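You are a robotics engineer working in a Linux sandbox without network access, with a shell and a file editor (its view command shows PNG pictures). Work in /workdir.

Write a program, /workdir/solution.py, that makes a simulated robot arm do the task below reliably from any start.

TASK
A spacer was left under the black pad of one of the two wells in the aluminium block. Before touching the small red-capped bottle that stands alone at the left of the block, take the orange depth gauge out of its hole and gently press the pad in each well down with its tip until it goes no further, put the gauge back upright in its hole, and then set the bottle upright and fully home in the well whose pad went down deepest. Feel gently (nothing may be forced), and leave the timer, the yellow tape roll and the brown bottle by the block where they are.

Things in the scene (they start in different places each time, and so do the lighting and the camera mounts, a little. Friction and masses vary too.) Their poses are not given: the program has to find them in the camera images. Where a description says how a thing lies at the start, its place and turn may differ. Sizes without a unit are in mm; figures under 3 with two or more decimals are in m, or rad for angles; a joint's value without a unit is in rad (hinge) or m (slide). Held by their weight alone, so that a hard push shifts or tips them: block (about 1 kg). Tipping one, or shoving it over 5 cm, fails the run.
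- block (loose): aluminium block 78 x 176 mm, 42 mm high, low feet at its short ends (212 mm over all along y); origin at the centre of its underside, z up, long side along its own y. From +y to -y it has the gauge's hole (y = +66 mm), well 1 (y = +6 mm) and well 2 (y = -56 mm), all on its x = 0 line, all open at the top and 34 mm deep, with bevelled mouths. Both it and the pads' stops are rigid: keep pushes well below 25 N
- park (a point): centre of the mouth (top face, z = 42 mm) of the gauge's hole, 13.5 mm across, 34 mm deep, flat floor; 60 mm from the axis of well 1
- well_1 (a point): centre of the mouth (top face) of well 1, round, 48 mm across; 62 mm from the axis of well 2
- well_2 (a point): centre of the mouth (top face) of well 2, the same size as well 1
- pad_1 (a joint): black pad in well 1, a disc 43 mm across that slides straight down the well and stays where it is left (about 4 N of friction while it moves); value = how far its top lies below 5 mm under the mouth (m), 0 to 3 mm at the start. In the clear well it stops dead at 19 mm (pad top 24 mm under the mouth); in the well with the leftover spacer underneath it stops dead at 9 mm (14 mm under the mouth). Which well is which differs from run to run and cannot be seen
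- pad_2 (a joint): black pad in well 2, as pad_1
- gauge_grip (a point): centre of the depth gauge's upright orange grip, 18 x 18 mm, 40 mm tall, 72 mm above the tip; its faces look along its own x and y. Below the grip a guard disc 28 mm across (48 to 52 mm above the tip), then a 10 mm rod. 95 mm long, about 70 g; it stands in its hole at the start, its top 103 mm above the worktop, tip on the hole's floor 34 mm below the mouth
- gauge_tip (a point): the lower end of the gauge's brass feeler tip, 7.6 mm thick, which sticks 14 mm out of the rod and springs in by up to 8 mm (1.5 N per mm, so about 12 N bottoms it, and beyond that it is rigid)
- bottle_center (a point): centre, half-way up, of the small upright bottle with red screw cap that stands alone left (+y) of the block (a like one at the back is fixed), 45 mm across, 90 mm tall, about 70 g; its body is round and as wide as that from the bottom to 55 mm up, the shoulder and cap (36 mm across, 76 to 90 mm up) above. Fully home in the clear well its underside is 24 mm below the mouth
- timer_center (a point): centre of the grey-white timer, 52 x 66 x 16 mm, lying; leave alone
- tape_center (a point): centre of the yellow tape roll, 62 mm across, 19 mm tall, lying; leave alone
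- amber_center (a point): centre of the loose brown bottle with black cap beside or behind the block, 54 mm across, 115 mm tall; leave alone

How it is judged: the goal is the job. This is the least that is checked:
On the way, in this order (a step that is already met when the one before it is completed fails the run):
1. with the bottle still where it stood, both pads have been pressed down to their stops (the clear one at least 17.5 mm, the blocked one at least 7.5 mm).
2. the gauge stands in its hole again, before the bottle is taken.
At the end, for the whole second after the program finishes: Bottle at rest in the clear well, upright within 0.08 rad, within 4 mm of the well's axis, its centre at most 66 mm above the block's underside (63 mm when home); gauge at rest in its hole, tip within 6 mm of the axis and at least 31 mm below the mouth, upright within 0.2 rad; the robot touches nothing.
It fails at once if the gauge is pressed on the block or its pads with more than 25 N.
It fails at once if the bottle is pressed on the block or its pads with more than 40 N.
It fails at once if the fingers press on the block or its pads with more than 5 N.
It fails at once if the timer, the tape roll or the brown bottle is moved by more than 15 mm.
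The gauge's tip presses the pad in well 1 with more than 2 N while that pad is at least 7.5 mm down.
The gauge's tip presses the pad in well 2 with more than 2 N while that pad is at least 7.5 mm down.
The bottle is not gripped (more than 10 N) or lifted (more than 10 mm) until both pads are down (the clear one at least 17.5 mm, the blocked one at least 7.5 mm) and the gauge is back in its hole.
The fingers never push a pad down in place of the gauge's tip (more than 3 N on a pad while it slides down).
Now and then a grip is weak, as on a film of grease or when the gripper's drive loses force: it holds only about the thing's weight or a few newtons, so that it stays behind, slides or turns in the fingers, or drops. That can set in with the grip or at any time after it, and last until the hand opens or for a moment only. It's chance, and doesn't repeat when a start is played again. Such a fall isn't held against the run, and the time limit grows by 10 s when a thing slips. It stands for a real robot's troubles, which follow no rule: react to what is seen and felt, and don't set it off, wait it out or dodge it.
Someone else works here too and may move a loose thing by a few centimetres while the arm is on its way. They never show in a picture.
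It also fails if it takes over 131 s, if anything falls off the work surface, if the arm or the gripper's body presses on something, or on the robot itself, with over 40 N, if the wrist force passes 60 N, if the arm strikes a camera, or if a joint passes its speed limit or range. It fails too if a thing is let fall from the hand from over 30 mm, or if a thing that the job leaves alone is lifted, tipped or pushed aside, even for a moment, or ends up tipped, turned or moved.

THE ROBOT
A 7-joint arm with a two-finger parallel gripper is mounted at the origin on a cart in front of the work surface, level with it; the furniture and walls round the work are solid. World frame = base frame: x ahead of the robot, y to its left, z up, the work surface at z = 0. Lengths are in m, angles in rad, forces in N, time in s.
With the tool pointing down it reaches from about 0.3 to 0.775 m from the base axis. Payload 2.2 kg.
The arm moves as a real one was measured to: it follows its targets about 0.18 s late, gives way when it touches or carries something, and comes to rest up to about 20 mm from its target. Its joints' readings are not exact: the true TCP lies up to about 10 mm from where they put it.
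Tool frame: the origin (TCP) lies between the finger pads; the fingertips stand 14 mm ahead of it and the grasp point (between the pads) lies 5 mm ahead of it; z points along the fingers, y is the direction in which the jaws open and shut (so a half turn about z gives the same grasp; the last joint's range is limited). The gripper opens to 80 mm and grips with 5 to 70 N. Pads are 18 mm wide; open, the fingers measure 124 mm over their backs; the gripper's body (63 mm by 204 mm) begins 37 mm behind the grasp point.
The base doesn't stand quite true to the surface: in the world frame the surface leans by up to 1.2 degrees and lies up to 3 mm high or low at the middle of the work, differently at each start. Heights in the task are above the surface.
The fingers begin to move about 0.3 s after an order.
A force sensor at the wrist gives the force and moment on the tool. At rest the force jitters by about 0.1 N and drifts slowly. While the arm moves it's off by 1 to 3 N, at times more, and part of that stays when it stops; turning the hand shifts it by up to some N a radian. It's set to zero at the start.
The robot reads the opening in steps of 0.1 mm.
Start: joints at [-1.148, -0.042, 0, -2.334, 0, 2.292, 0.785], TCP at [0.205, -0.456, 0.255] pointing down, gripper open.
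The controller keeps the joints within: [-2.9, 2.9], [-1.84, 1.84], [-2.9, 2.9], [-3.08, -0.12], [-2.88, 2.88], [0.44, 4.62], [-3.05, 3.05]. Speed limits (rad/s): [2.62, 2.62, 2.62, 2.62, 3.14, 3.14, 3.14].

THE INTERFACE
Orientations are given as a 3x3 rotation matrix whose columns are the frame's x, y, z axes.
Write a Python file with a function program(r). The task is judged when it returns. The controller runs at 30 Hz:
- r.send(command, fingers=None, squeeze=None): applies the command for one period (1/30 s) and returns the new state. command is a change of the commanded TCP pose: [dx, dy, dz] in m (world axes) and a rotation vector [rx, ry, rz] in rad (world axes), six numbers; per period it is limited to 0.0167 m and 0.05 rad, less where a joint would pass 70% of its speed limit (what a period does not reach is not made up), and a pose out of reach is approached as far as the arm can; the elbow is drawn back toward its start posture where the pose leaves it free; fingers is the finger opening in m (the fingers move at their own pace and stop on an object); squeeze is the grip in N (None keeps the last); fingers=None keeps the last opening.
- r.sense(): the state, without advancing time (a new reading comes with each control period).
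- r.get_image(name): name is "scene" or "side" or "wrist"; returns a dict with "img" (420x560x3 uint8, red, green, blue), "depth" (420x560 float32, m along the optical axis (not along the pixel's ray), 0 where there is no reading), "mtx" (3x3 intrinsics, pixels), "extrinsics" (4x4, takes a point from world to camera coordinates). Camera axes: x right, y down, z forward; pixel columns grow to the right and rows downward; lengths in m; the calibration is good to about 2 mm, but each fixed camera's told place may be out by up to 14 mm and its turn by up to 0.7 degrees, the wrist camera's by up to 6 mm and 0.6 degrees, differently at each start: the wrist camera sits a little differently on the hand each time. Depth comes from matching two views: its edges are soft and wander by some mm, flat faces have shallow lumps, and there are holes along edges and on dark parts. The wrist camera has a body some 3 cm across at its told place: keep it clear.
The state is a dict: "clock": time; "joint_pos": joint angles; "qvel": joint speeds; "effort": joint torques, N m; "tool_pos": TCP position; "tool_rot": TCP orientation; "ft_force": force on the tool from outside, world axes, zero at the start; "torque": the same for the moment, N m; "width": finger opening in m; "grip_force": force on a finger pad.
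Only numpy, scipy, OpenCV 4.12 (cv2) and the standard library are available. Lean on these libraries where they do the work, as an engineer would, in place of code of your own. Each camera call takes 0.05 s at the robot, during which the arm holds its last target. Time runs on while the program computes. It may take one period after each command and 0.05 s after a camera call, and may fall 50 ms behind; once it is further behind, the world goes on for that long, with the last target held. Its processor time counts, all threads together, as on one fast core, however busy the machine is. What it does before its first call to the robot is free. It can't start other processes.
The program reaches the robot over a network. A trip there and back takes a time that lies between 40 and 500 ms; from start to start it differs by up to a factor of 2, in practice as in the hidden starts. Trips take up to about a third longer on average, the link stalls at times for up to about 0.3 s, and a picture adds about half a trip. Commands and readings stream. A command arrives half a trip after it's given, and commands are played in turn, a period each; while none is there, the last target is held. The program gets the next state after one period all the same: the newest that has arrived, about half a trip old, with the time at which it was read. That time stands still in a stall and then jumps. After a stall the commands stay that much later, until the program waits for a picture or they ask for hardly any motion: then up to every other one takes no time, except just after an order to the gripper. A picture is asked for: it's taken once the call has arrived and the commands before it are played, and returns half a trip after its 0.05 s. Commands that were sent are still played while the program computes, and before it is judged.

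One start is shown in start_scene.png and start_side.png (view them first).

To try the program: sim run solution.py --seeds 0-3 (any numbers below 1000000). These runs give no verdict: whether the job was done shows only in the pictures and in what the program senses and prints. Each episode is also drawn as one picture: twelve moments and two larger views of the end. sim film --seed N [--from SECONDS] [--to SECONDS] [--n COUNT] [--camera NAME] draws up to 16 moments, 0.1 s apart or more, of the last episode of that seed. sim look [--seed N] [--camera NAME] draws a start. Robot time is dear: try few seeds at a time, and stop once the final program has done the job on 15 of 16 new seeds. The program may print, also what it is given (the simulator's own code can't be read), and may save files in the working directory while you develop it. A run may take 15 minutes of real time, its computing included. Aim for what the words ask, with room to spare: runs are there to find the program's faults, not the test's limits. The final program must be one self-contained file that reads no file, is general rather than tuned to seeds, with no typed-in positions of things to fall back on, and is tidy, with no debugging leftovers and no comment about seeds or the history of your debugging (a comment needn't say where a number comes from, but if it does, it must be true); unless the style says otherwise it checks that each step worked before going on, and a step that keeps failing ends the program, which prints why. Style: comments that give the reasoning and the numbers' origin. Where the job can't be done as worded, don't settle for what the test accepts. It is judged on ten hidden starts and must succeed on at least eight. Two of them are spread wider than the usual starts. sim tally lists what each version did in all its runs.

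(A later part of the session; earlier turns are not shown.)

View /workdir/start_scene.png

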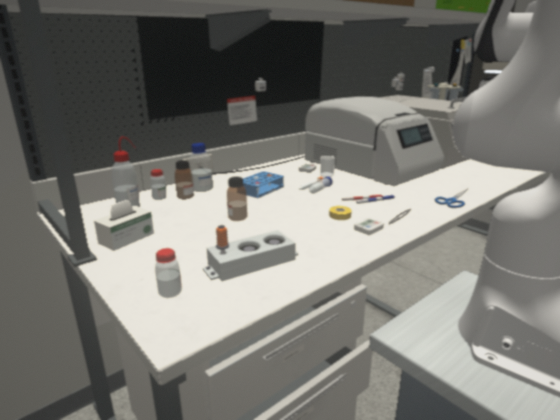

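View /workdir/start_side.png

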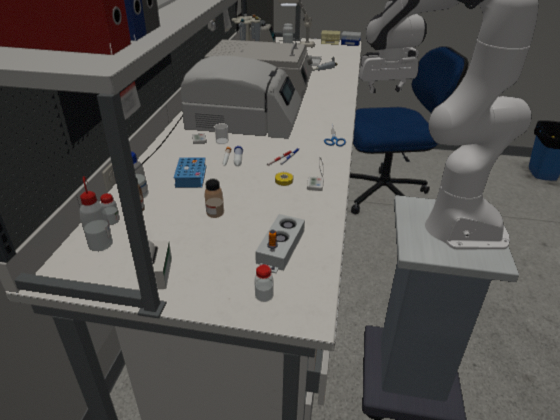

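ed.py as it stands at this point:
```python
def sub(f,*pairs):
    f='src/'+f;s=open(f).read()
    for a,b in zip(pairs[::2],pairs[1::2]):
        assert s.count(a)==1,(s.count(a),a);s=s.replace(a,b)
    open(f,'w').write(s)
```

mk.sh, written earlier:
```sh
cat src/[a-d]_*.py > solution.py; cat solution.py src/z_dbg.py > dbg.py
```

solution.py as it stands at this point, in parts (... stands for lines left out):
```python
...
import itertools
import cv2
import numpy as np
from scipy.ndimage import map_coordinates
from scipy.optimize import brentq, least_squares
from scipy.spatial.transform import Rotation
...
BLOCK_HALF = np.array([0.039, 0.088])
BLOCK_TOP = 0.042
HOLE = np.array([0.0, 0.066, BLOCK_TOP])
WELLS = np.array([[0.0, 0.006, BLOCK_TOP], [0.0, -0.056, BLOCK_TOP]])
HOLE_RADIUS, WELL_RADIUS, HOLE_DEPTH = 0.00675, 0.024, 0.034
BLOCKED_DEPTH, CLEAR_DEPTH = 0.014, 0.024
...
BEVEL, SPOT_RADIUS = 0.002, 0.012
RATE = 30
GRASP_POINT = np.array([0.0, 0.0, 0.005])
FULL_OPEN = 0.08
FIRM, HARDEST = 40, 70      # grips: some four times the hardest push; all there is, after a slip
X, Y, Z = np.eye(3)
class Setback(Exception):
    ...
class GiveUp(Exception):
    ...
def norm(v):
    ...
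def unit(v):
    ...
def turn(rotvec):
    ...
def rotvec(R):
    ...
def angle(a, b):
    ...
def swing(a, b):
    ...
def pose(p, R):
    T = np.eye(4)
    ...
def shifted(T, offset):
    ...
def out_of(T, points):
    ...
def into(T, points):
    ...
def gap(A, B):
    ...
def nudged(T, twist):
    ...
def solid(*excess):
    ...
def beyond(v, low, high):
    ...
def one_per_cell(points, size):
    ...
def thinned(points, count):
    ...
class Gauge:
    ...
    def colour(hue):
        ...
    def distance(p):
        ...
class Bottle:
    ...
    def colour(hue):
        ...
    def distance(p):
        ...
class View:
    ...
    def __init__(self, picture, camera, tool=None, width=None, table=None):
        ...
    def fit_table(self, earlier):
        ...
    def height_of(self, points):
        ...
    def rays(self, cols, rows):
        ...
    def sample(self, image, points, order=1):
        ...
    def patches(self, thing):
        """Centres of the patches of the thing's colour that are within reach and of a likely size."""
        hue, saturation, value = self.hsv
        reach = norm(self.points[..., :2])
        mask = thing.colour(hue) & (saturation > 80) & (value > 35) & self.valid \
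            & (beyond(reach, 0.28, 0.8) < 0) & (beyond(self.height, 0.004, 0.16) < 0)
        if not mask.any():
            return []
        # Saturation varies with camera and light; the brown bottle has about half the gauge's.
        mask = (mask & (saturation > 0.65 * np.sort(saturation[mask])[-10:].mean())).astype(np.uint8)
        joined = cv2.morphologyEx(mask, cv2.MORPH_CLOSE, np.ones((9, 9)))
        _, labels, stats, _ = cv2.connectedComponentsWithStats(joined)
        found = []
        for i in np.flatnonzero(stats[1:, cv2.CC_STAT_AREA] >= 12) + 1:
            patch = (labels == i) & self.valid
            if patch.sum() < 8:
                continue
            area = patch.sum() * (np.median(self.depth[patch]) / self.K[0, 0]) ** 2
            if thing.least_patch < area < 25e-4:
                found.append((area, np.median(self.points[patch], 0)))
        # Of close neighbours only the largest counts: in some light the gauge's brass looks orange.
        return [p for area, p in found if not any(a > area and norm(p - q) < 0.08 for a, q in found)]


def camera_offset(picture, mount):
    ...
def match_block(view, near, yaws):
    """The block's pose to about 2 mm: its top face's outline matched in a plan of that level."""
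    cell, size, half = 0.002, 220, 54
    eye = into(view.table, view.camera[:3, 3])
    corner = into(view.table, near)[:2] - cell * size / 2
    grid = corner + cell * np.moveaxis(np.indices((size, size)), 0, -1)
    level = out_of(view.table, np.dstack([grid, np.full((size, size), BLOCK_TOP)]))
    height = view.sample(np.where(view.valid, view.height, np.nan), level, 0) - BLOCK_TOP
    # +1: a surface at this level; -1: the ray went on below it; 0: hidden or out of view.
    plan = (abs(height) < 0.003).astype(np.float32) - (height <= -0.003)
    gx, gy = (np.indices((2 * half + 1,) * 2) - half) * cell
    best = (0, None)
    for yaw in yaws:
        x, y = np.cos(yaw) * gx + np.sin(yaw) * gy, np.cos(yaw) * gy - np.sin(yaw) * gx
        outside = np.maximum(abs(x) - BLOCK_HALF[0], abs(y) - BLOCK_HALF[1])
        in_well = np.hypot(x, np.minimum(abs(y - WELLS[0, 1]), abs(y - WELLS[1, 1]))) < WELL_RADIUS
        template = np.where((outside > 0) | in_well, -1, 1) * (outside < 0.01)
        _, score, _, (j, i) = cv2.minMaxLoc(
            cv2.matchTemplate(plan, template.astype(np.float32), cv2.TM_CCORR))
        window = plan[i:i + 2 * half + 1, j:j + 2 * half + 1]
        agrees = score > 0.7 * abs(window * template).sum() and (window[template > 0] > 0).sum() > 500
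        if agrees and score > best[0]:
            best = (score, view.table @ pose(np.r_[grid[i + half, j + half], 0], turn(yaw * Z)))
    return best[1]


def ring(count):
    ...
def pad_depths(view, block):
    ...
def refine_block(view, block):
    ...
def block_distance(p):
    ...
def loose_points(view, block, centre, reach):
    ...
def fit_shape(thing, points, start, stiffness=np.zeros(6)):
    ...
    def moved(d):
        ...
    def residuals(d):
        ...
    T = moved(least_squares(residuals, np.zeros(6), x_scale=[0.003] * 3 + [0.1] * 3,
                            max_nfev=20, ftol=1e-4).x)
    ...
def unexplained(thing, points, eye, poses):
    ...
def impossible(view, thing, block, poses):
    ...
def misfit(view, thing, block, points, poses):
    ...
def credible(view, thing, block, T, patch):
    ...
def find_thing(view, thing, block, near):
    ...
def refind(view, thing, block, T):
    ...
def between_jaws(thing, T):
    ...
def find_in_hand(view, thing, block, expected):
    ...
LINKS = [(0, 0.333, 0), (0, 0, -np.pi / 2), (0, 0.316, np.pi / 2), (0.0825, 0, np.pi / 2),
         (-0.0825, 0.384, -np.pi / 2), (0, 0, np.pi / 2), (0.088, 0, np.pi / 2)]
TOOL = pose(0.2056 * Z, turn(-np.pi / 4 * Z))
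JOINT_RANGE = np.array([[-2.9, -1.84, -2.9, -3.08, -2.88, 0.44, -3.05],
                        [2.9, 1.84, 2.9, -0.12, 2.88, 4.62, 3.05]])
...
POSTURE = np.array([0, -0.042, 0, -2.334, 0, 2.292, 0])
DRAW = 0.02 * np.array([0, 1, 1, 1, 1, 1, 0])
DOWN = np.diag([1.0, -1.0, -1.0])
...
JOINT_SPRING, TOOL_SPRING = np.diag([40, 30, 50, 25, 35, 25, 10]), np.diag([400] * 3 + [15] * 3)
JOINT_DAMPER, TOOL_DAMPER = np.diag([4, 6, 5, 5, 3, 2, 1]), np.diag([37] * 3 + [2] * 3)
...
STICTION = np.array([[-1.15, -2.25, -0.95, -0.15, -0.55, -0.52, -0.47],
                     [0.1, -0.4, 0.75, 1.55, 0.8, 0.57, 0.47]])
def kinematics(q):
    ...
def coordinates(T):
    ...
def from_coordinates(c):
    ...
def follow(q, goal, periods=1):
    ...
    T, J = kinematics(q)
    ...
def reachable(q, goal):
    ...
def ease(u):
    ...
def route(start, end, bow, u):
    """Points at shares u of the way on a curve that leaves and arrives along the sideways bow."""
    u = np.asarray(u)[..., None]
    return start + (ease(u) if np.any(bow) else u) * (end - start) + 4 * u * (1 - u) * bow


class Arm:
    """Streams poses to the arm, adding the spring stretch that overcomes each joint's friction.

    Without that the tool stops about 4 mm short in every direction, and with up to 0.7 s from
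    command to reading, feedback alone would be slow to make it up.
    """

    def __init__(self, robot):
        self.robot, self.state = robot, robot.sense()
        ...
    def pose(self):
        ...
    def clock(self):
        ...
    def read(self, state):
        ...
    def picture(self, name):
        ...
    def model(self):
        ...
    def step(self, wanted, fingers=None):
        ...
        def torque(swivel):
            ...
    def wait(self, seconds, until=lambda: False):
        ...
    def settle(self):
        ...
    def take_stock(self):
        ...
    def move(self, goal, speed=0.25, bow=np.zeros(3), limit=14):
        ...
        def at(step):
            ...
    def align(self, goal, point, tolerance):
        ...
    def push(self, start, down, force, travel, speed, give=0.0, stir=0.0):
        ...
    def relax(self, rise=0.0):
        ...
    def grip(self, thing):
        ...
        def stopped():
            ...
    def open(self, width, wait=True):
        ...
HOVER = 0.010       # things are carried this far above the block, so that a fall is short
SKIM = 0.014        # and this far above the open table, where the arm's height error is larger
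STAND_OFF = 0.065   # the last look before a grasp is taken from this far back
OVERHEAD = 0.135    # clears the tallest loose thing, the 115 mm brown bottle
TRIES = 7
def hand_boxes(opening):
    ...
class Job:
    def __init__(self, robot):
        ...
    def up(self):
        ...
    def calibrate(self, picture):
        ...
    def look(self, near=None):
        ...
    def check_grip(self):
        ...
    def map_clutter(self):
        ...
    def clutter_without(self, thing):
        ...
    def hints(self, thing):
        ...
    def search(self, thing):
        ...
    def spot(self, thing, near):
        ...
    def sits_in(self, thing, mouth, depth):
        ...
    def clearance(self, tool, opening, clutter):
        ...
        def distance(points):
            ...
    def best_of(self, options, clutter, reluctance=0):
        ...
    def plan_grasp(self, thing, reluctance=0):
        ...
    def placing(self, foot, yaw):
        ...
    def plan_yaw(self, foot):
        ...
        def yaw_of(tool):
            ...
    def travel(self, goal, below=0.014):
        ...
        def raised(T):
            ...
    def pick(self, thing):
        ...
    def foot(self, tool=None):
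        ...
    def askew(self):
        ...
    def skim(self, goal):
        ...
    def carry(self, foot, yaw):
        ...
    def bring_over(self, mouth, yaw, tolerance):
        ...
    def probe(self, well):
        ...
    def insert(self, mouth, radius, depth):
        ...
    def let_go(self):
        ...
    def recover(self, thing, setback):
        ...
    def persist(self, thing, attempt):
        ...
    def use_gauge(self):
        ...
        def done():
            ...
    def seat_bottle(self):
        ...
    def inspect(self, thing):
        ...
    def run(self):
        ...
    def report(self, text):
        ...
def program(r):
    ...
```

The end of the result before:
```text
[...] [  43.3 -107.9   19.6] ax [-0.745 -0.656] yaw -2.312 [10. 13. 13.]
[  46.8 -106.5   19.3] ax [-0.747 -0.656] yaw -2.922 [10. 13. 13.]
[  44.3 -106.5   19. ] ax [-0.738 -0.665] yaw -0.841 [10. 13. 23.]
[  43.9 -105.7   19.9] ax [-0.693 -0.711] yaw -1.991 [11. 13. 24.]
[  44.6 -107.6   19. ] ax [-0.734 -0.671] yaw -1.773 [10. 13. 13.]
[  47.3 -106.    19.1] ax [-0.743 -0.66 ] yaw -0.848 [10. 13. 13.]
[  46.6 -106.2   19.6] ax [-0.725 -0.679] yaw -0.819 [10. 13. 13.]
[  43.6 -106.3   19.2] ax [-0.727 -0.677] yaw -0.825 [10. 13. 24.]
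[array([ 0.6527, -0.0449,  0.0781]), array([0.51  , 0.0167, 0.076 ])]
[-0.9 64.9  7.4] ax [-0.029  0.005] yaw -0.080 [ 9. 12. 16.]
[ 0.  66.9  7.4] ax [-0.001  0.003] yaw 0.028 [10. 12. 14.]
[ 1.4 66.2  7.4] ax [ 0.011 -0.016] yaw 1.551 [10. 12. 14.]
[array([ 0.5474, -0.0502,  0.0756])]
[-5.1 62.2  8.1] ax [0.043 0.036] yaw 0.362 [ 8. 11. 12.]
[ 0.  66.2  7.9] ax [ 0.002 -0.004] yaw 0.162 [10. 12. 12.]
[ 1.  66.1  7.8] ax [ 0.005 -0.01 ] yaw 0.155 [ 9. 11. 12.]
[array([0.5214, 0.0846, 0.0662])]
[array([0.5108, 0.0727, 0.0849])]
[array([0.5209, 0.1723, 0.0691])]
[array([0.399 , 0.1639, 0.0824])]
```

```bash
cd /workdir; python3 - <<'E'
from ed import sub
sub('b_see.py','''        # Of close neighbours only the largest counts: in some light the gauge's brass looks orange.
        return [p for area, p in found if not any(a > area and norm(p - q) < 0.08 for a, q in found)]''','''        # In some light a lying gauge's brass looks orange: low down, only the larger neighbour counts.
        return [p for area, p in found
                if self.height_of(p) > 0.05 or not any(a > area and norm(p - q) < 0.08 for a, q in found)]''')
E
sh mk.sh; sim run solution.py --seeds 100-107
```

```text
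seed 100: ran (71.49 s, 2.92 s of it while the program computed)
  peaks (forces smoothed over 0.04 s; joint_speed as a share of its limit): {'wrist_N': 11.94, 'joint_speed': 0.3}
  printed:
     15.0 s  holding the gauge
     22.4 s  well 1: 8.5 N, pad felt 14.9 mm and seen 13.7 mm down
     30.7 s  well 2: 8.2 N, pad felt 24.7 mm and seen 23.7 mm down
     43.1 s  the gauge is back in its hole
     52.8 s  holding the bottle
     69.8 s  done: the bottle is home in well 2
seed 101: ran (69.99 s, 3.06 s of it while the program computed)
  peaks (forces smoothed over 0.04 s; joint_speed as a share of its limit): {'wrist_N': 10.31, 'joint_speed': 0.27}
  printed:
     15.1 s  holding the gauge
     23.4 s  well 1: 8.3 N, pad felt 24.9 mm and seen 23.7 mm down
     30.6 s  well 2: 8.2 N, pad felt 15.0 mm and seen 13.7 mm down
     44.7 s  the gauge is back in its hole
     54.9 s  holding the bottle
     68.3 s  done: the bottle is home in well 1
seed 102: ran (72.46 s, 3.19 s of it while the program computed)
  peaks (forces smoothed over 0.04 s; joint_speed as a share of its limit): {'wrist_N': 11.0, 'joint_speed': 0.33}; upsets: ['bottle was moved 26 mm at 6.5 s']
  printed:
     14.8 s  holding the gauge
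     23.6 s  well 1: 8.0 N, pad felt 24.6 mm and seen 23.7 mm down
     30.8 s  well 2: 8.7 N, pad felt 14.8 mm and seen 13.7 mm down
     43.6 s  the gauge is back in its hole
     56.5 s  holding the bottle
     70.7 s  done: the bottle is home in well 1
seed 103: ran (73.13 s, 3.02 s of it while the program computed)
  peaks (forces smoothed over 0.04 s; joint_speed as a share of its limit): {'wrist_N': 9.98, 'joint_speed': 0.36}; upsets: ['bottle was moved 18 mm at 6.3 s']
  printed:
     15.2 s  holding the gauge
     22.6 s  well 1: 8.2 N, pad felt 18.2 mm and seen 13.7 mm down
     30.8 s  well 2: 8.1 N, pad felt 24.7 mm and seen 23.7 mm down
     42.7 s  the gauge is back in its hole
     55.1 s  holding the bottle
     71.5 s  done: the bottle is home in well 2
seed 104: ran (65.8 s, 2.82 s of it while the program computed)
  peaks (forces smoothed over 0.04 s; joint_speed as a share of its limit): {'wrist_N': 9.94, 'joint_speed': 0.34}
  printed:
     13.9 s  holding the gauge
     20.7 s  well 1: 8.0 N, pad felt 15.0 mm and seen 13.7 mm down
     28.7 s  well 2: 8.1 N, pad felt 25.2 mm and seen 23.7 mm down
     40.0 s  the gauge is back in its hole
     48.8 s  holding the bottle
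     64.2 s  done: the bottle is home in well 2
seed 105: ran (70.19 s, 2.96 s of it while the program computed)
  peaks (forces smoothed over 0.04 s; joint_speed as a share of its limit): {'wrist_N': 8.4, 'joint_speed': 0.3}; upsets: ['bottle was moved 29 mm at 43.6 s']
  printed:
     13.7 s  holding the gauge
     21.6 s  well 1: 8.0 N, pad felt 24.6 mm and seen 23.8 mm down
     28.8 s  well 2: 7.9 N, pad felt 14.7 mm and seen 13.8 mm down
     42.3 s  the gauge is back in its hole
     54.0 s  holding the bottle
     68.6 s  done: the bottle is home in well 1
seed 106: ran (78.93 s, 2.9 s of it while the program computed)
  peaks (forces smoothed over 0.04 s; joint_speed as a share of its limit): {'wrist_N': 11.45, 'joint_speed': 0.28}
  printed:
     13.8 s  the grip is weak; gripping again
     19.0 s  holding the gauge
     27.4 s  well 1: 8.2 N, pad felt 25.0 mm and seen 23.8 mm down
     34.8 s  well 2: 8.2 N, pad felt 15.2 mm and seen 13.7 mm down
     47.8 s  the gauge is back in its hole
     57.5 s  the grip is weak; gripping again
     61.5 s  holding the bottle
     77.2 s  done: the bottle is home in well 1
seed 107: ran (64.12 s, 3.08 s of it while the program computed)
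  peaks (forces smoothed over 0.04 s; joint_speed as a share of its limit): {'wrist_N': 10.65, 'joint_speed': 0.32}
  printed:
     14.6 s  holding the gauge
     22.5 s  well 1: 8.5 N, pad felt 25.5 mm and seen 23.7 mm down
     29.4 s  well 2: 8.2 N, pad felt 15.1 mm and seen 13.7 mm down
     42.1 s  the gauge is back in its hole
     50.0 s  holding the bottle
     62.5 s  done: the bottle is home in well 1
seed 100 drawn, picture: /workdir/pics/film_56_100.png
seed 101 drawn, picture: /workdir/pics/film_56_101.png
seed 102 drawn, picture: /workdir/pics/film_56_102.png
seed 103 drawn, picture: /workdir/pics/film_56_103.png
seed 104 drawn, picture: /workdir/pics/film_56_104.png
seed 105 drawn, picture: /workdir/pics/film_56_105.png
seed 106 drawn, picture: /workdir/pics/film_56_106.png
seed 107 drawn, picture: /workdir/pics/film_56_107.png
8 run
```

```bash
cd /workdir; sim run solution.py --seeds 108-115 | grep -v drawn; sim tally | tail -8; python3 - <<'E'
import cv2,glob,numpy as np
F=[cv2.imread(sorted(glob.glob('pics/film_*_%d.png'%s))[-1]) for s in range(100,116)]
T=[]
for s,f in zip(range(100,116),F):
    a=cv2.resize(f[80:190,70:240],(255,165));b=cv2.resize(f[530:640,970:1140],(255,165))
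    t=np.hstack([np.vstack([a,b]),cv2.resize(f[675:,:600],(440,330))]);cv2.putText(t,str(s),(265,25),0,.8,(0,0,255),2);T.append(t)
cv2.imwrite('w.png',np.vstack([np.hstack(T[k:k+2]) for k in range(0,8,2)]));cv2.imwrite('t.png',np.vstack([np.hstack(T[k:k+2]) for k in range(8,16,2)]))
E
```

View /workdir/w.png

View /workdir/t.png

```text
seed 108: ran (65.26 s, 2.82 s of it while the program computed)
  peaks (forces smoothed over 0.04 s; joint_speed as a share of its limit): {'wrist_N': 9.24, 'joint_speed': 0.29}; upsets: ['bottle was moved 27 mm at 7.9 s']
  printed:
     14.2 s  holding the gauge
     22.2 s  well 1: 8.3 N, pad felt 24.8 mm and seen 23.8 mm down
     29.0 s  well 2: 8.4 N, pad felt 14.6 mm and seen 13.8 mm down
     40.5 s  the gauge is back in its hole
     50.0 s  holding the bottle
     63.6 s  done: the bottle is home in well 1
seed 109: ran (72.21 s, 2.88 s of it while the program computed)
  peaks (forces smoothed over 0.04 s; joint_speed as a share of its limit): {'wrist_N': 10.69, 'joint_speed': 0.31}
  printed:
     12.4 s  the grip is weak; gripping again
     17.2 s  holding the gauge
     24.3 s  well 1: 8.3 N, pad felt 14.9 mm and seen 13.7 mm down
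     32.3 s  well 2: 8.3 N, pad felt 24.9 mm and seen 23.7 mm down
     44.7 s  the gauge is back in its hole
     54.7 s  holding the bottle
     70.5 s  done: the bottle is home in well 2
seed 110: ran (70.91 s, 3.12 s of it while the program computed)
  peaks (forces smoothed over 0.04 s; joint_speed as a share of its limit): {'wrist_N': 10.99, 'joint_speed': 0.3}
  printed:
     15.2 s  holding the gauge
     22.5 s  well 1: 8.6 N, pad felt 14.6 mm and seen 13.8 mm down
     31.1 s  well 2: 8.3 N, pad felt 24.7 mm and seen 23.8 mm down
     44.9 s  the gauge is back in its hole
     54.8 s  holding the bottle
     69.1 s  done: the bottle is home in well 2
seed 111: ran (77.85 s, 2.91 s of it while the program computed)
  peaks (forces smoothed over 0.04 s; joint_speed as a share of its limit): {'wrist_N': 10.29, 'joint_speed': 0.31}
  printed:
     15.6 s  holding the gauge
     22.9 s  well 1: 8.1 N, pad felt 14.8 mm and seen 13.7 mm down
     31.3 s  well 2: 8.3 N, pad felt 24.6 mm and seen 23.7 mm down
     43.8 s  the gauge is back in its hole
     57.3 s  holding the bottle
     76.2 s  done: the bottle is home in well 2
seed 112: ran (72.92 s, 2.7 s of it while the program computed)
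  peaks (forces smoothed over 0.04 s; joint_speed as a share of its limit): {'wrist_N': 9.33, 'joint_speed': 0.31}
  printed:
     15.3 s  holding the gauge
     22.9 s  well 1: 8.4 N, pad felt 18.2 mm and seen 13.7 mm down
     31.2 s  well 2: 8.2 N, pad felt 24.8 mm and seen 23.7 mm down
     45.0 s  the gauge is back in its hole
     55.6 s  holding the bottle
     71.2 s  done: the bottle is home in well 2
seed 113: ran (75.98 s, 3.04 s of it while the program computed)
  peaks (forces smoothed over 0.04 s; joint_speed as a share of its limit): {'wrist_N': 12.48, 'joint_speed': 0.28}
  printed:
     17.2 s  holding the gauge
     25.8 s  well 1: 8.5 N, pad felt 25.1 mm and seen 23.7 mm down
     33.5 s  well 2: 8.2 N, pad felt 15.0 mm and seen 13.7 mm down
     46.7 s  the gauge is back in its hole
     57.4 s  holding the bottle
     74.2 s  done: the bottle is home in well 1
seed 114: ran (73.79 s, 2.82 s of it while the program computed)
  peaks (forces smoothed over 0.04 s; joint_speed as a share of its limit): {'wrist_N': 13.93, 'joint_speed': 0.34}
  printed:
     16.4 s  holding the gauge
     23.9 s  well 1: 8.5 N, pad felt 15.1 mm and seen 13.7 mm down
     32.2 s  well 2: 8.2 N, pad felt 25.1 mm and seen 23.6 mm down
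     47.3 s  the gauge is back in its hole
     56.2 s  holding the bottle
     72.0 s  done: the bottle is home in well 2
seed 115: ran (66.63 s, 2.95 s of it while the program computed)
  peaks (forces smoothed over 0.04 s; joint_speed as a share of its limit): {'wrist_N': 8.93, 'joint_speed': 0.29}
  printed:
     13.7 s  holding the gauge
     21.7 s  well 1: 7.9 N, pad felt 25.0 mm and seen 23.7 mm down
     28.8 s  well 2: 7.8 N, pad felt 15.1 mm and seen 13.7 mm down
     40.7 s  the gauge is back in its hole
     50.0 s  holding the bottle
     65.0 s  done: the bottle is home in well 1
8 run
version 18, dbg.py: 6 runs, on seeds 13-18; peak wrist force 10 N, highest fall 0 mm, largest shift of a thing to be left alone 0 mm
version 19, t_c.py: 1 runs, on seeds 16; peak wrist force 9 N, highest fall 33 mm, largest shift of a thing to be left alone 0 mm
version 20, dbg.py: 6 runs, on seeds 19-24; peak wrist force 14 N, highest fall 0 mm, largest shift of a thing to be left alone 0 mm
version 21, t_b.py: 1 runs, on seeds 25; peak wrist force 1 N, highest fall 0 mm, largest shift of a thing to be left alone 0 mm
version 22, dbg.py: 2 runs, on seeds 26-27; peak wrist force 1 N, highest fall 0 mm, largest shift of a thing to be left alone 0 mm
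version 23, t_b.py: 1 runs, on seeds 25; peak wrist force 8 N, highest fall 52 mm, largest shift of a thing to be left alone 1 mm
version 24, dbg.py: 2 runs, on seeds 26-27; peak wrist force 12 N, highest fall 0 mm, largest shift of a thing to be left alone 0 mm
version 25, solution.py as it stands: 16 runs, on seeds 100-115; peak wrist force 14 N, highest fall 0 mm, largest shift of a thing to be left alone 1 mm
```

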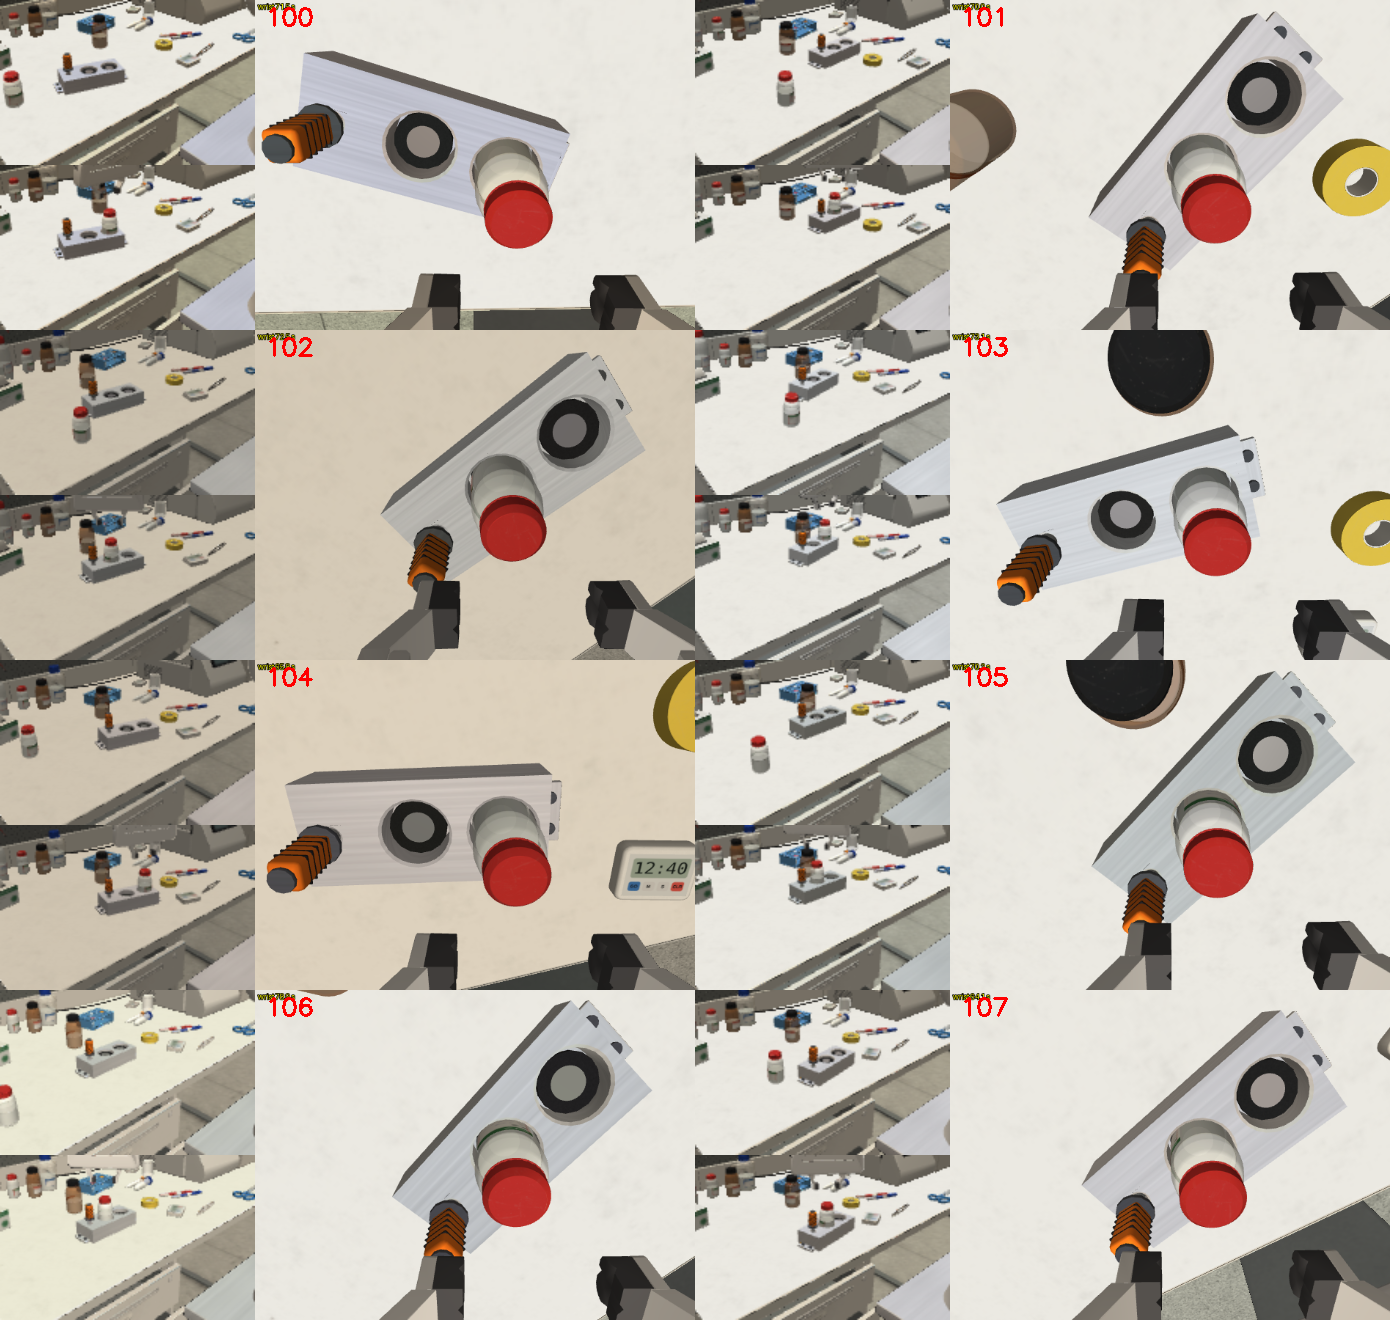

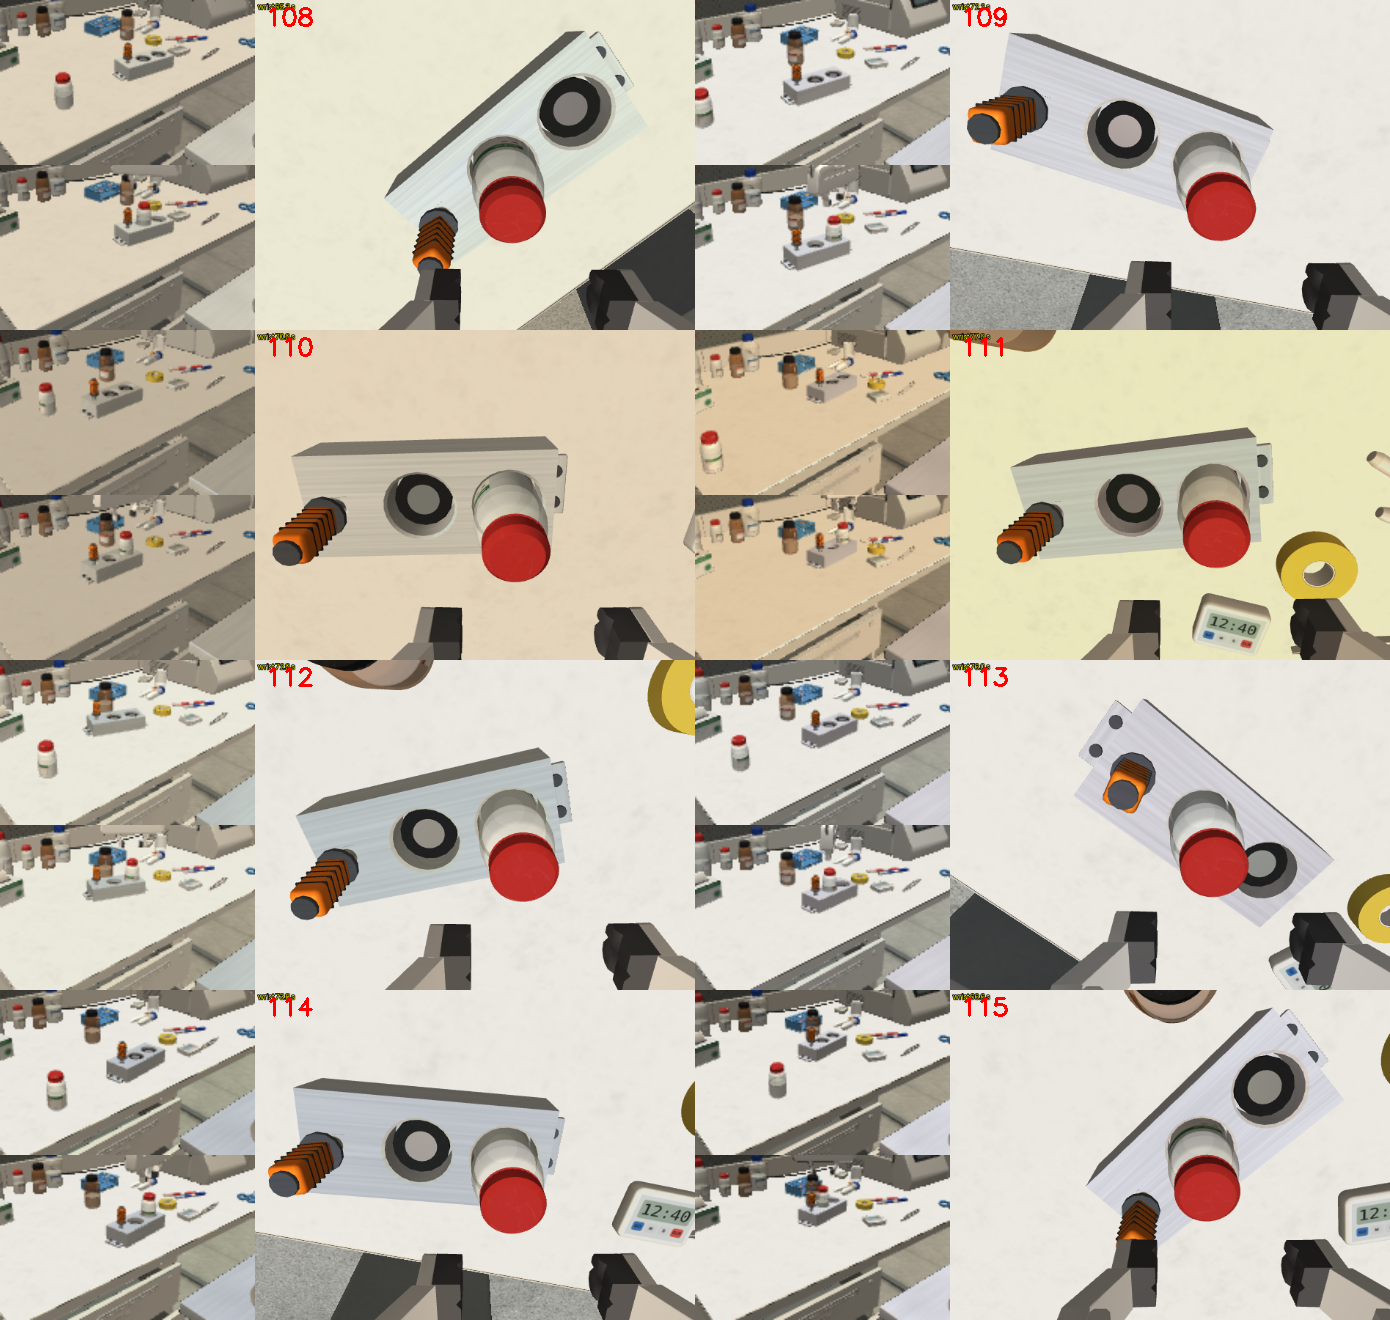

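```bash
cd /workdir; sim tally | head -18; mkdir -p f; for s in $(seq 100 115); do p=$(sim film --seed $s --n 16 --camera side | sed -n 's/.*picture: //p'); cp $p f/$s.png; done; python3 -c "
import cv2;print(cv2.imread('f/100.png').shape)"
```

View /workdir/f/105.png

```text
versions 1-13: 25 runs
version 14, t_b.py: 1 runs, on seeds 12; peak wrist force 11 N, highest fall 16 mm, largest shift of a thing to be left alone 63 mm
version 15, t_c.py: 1 runs, on seeds 11; peak wrist force 10 N, highest fall 23 mm, largest shift of a thing to be left alone 0 mm
version 16, t_b.py: 1 runs, on seeds 12; peak wrist force 9 N, highest fall 15 mm, largest shift of a thing to be left alone 0 mm
version 17, t_c.py: 1 runs, on seeds 11; peak wrist force 9 N, highest fall 576 mm, largest shift of a thing to be left alone 0 mm
version 18, dbg.py: 6 runs, on seeds 13-18; peak wrist force 10 N, highest fall 0 mm, largest shift of a thing to be left alone 0 mm
version 19, t_c.py: 1 runs, on seeds 16; peak wrist force 9 N, highest fall 33 mm, largest shift of a thing to be left alone 0 mm
version 20, dbg.py: 6 runs, on seeds 19-24; peak wrist force 14 N, highest fall 0 mm, largest shift of a thing to be left alone 0 mm
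version 21, t_b.py: 1 runs, on seeds 25; peak wrist force 1 N, highest fall 0 mm, largest shift of a thing to be left alone 0 mm
version 22, dbg.py: 2 runs, on seeds 26-27; peak wrist force 1 N, highest fall 0 mm, largest shift of a thing to be left alone 0 mm
version 23, t_b.py: 1 runs, on seeds 25; peak wrist force 8 N, highest fall 52 mm, largest shift of a thing to be left alone 1 mm
version 24, dbg.py: 2 runs, on seeds 26-27; peak wrist force 12 N, highest fall 0 mm, largest shift of a thing to be left alone 0 mm
version 25, solution.py as it stands: 16 runs, on seeds 100-115; peak wrist force 14 N, highest fall 0 mm, largest shift of a thing to be left alone 1 mm
(900, 1200, 3)
```

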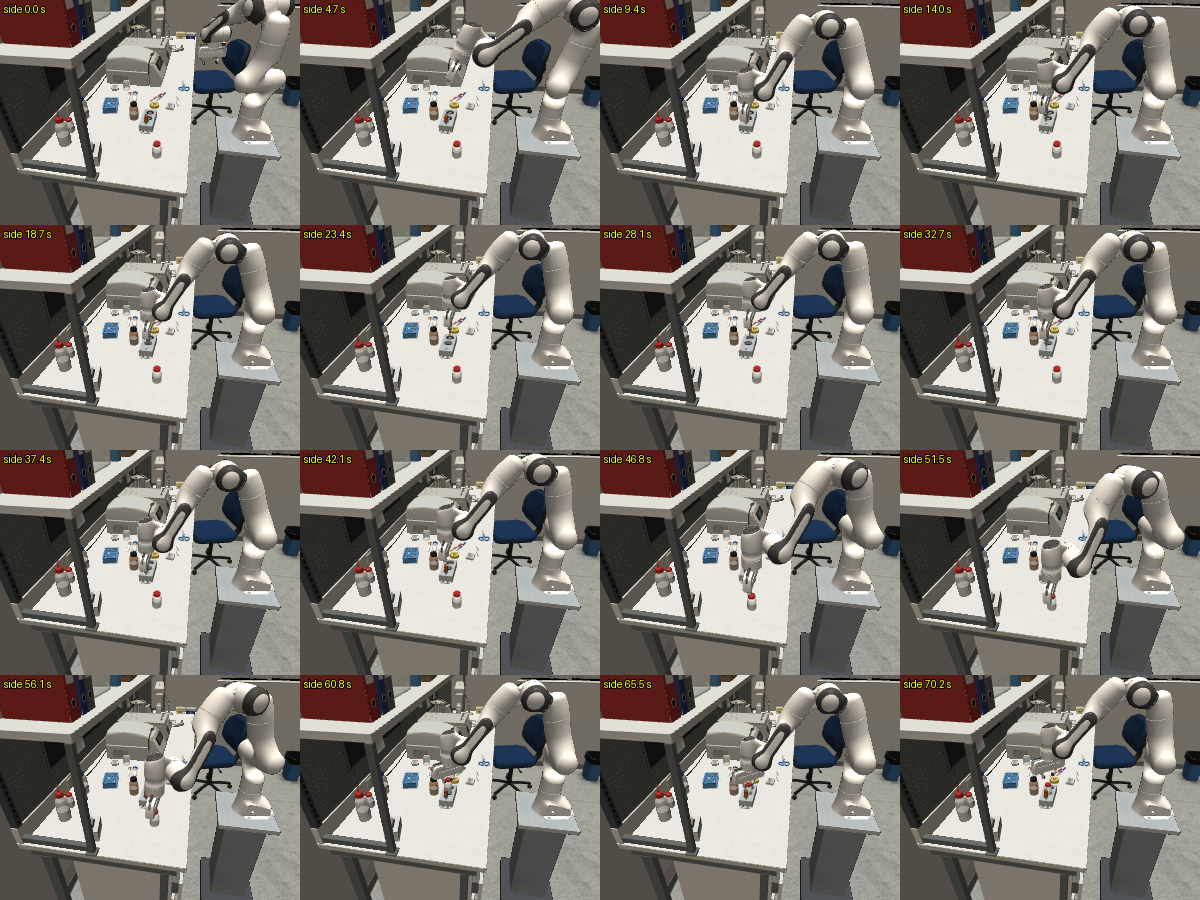

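```bash
cd /workdir; python3 - <<'E'
import cv2,numpy as np
for s in range(100,116):
    f=cv2.imread('f/%d.png'%s);F=[f[r*225:(r+1)*225,c*300:(c+1)*300] for r in range(4) for c in range(4)]
    h,sa,v=cv2.split(cv2.cvtColor(F[0],cv2.COLOR_BGR2HSV));roi=np.zeros(h.shape,bool);roi[88:135,112:185]=1
    out=[]
    for n,m in (('tape',(h>20)&(h<30)&(sa>130)),('amber',(h>5)&(h<20)&(sa>70)&(sa<170)&(v<175))):
        k,lab,st,_=cv2.connectedComponentsWithStats((m&roi).astype(np.uint8));m=cv2.dilate((lab==1+st[1:,4].argmax()).astype(np.uint8),np.ones((3,3)))>0
        out.append(n+' '+' '.join('%2d'%((abs(g.astype(int)-F[0]).max(2)>12)&m).sum() for g in F[1:]))
    print(s,' | '.join(out))
E
python3 -m pyflakes solution.py 2>/dev/null; grep -n -i -E 'seed|pickle|debug|[^.f_ ]open\(' solution.py; sed -n 1,40p solution.py
```

```text
100 tape  0 25 21 60 65 75 30 65 10 76 76 63 70 75 61 | amber  0  0  0  0  0  0  0  0  0 136 141  0  0  0  0
101 tape  0  0  0  0  0  0  0  0  0 80 84 85  0  0  0 | amber  0  0  0  0  0  0  0  0  0  0  0  1  1  1  1
102 tape  0 35  4 30  9 37 17 73  0  0 26 29 60 82 38 | amber  0  0  0  0  0  0  0  0  0  0  0  0  0  0  0
103 tape  0  0  0  0  0  0  0 12  0 24 31 71  0  0  0 | amber  0  0  0  0  0  0  0  0  0  0  0  0  0  0  0
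104 tape  0 78 36 68 49 83 48 79 34 69 82 55 65 83 41 | amber  0  0  0  0  0  0  0  0  0 158 158  0  0  0  0
105 tape  0 22  2 21 17 18  5 26  0 80 78 79 31 54  3 | amber  0  0  0  0  0  0  0  0  0  0  0  0  0  0  0
106 tape  0 80 79 55 68 66 70 79 50 82 82 79 76 80 19 | amber  0  0  0  0  0  0  0  0  0  0  0  0  0  0  0
107 tape  0  0  0  0  0  0  0  0  0  0 82 83 50 40 30 | amber  0  0  0  0  0  0  0  0  0  0  0  0  0  0  0
108 tape  0  0  5  0  0  0  0  1  0 10  0  0 22 37  0 | amber  0  0  0  0  0  0  0  0  0  0  0  0  0  0  0
109 tape  0  7  7  0  0  0  0  3  7 80 81 76  0  0  0 | amber  0  0  0  0  0  0  0  0  0 45 44  0  0  0  0
110 tape  0 86 85 83 83 68 81 83 85 47 88 72 70 74 33 | amber  0  0  0  0  0  0  0  0  0 166 160 164  0  0  0
111 tape  0  0  0  0  0  0  0  0 78 80 72  0  0  0  0 | amber  0  0  0  0  0  0  0  0  0  0  0  0  0  0  0
112 tape  0 27  0 13 20 50  4 35 33 84 82 80 44 50 34 | amber  0 142 88 23  0  0 94 143 152  0  0  0  0  0  0
113 tape  0 49 63 36 35 31 45 58 56 72 69 62 49 56 15 | amber  0  0  0  0  0  0  0  0  0  0  0  0  0  0  0
114 tape  0 14 22  1  0  1  3  8 27 29 48 44  4  3  1 | amber  0  0  0  0  0  0  0  0  0  0  0  0  0  0  0
115 tape  0  1  0  0  0  0  6  0  0 44 46 55  0  2  0 | amber  0  0  0  0  0  0  0  0  0  0  0  0  1 20  0
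solution.py:297:5: local variable 'eye' is assigned to but never used
"""Probe both wells with the depth gauge, park it, and seat the bottle in the deeper well.

A fixed camera only says where to look. All that must be exact is measured with the wrist
camera, which sees the fingers, the held thing and its target in one picture, so that most
calibration error cancels. Every contact is made under force control, every step is checked,
and a thing that slips or falls is found again and taken afresh. Units: m, rad, N, s.
"""
import itertools

import cv2
import numpy as np
from scipy.ndimage import map_coordinates
from scipy.optimize import brentq, least_squares
from scipy.spatial.transform import Rotation

# The block, from the task's description. Its frame is at the centre of its underside.
BLOCK_HALF = np.array([0.039, 0.088])
BLOCK_TOP = 0.042
HOLE = np.array([0.0, 0.066, BLOCK_TOP])
WELLS = np.array([[0.0, 0.006, BLOCK_TOP], [0.0, -0.056, BLOCK_TOP]])
HOLE_RADIUS, WELL_RADIUS, HOLE_DEPTH = 0.00675, 0.024, 0.034
BLOCKED_DEPTH, CLEAR_DEPTH = 0.014, 0.024
# Measured in wrist pictures: the mouths' bevel, and the grey spot at the centre of each pad.
BEVEL, SPOT_RADIUS = 0.002, 0.012

RATE = 30
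GRASP_POINT = np.array([0.0, 0.0, 0.005])
FULL_OPEN = 0.08
FIRM, HARDEST = 40, 70      # grips: some four times the hardest push; all there is, after a slip
X, Y, Z = np.eye(3)


class Setback(Exception):
    """A step did not work; it may be tried again."""


class GiveUp(Exception):
    """The job cannot go on."""
```

```bash
cd /workdir; cp solution.py /tmp/tested.py; python3 - <<'E'
from ed import sub
sub('b_see.py',"    eye = into(view.table, view.camera[:3, 3])\n","")
sub('a_head.py',"some four times the hardest push","some four times a usual push")
sub('c_arm.py',"stops about 4 mm short in every direction","stops several mm short of where it is sent")
E
sh mk.sh; python3 -m pyflakes solution.py; python3 - <<'E'
import ast,difflib,solution
a,b=(ast.unparse(ast.parse(open(f).read())).splitlines() for f in('/tmp/tested.py','solution.py'))
print('\n'.join(difflib.unified_diff(a,b,n=0,lineterm='')))
E
mkdir -p dev; mv a?.py p?.py t_?.py u.py ed.py inj.py dbg.py mk.sh src t.png w.png d f dev/; rm -rf __pycache__; ls
```

```text
--- 
+++ 
@@ -242 +241,0 @@
-    eye = into(view.table, view.camera[:3, 3])
@@ -481 +480 @@
-    Without that the tool stops about 4 mm short in every direction, and with up to 0.7 s from
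+    Without that the tool stops several mm short of where it is sent, and with up to 0.7 s from
dev
pics
solution.py
start_scene.png
start_side.png
```

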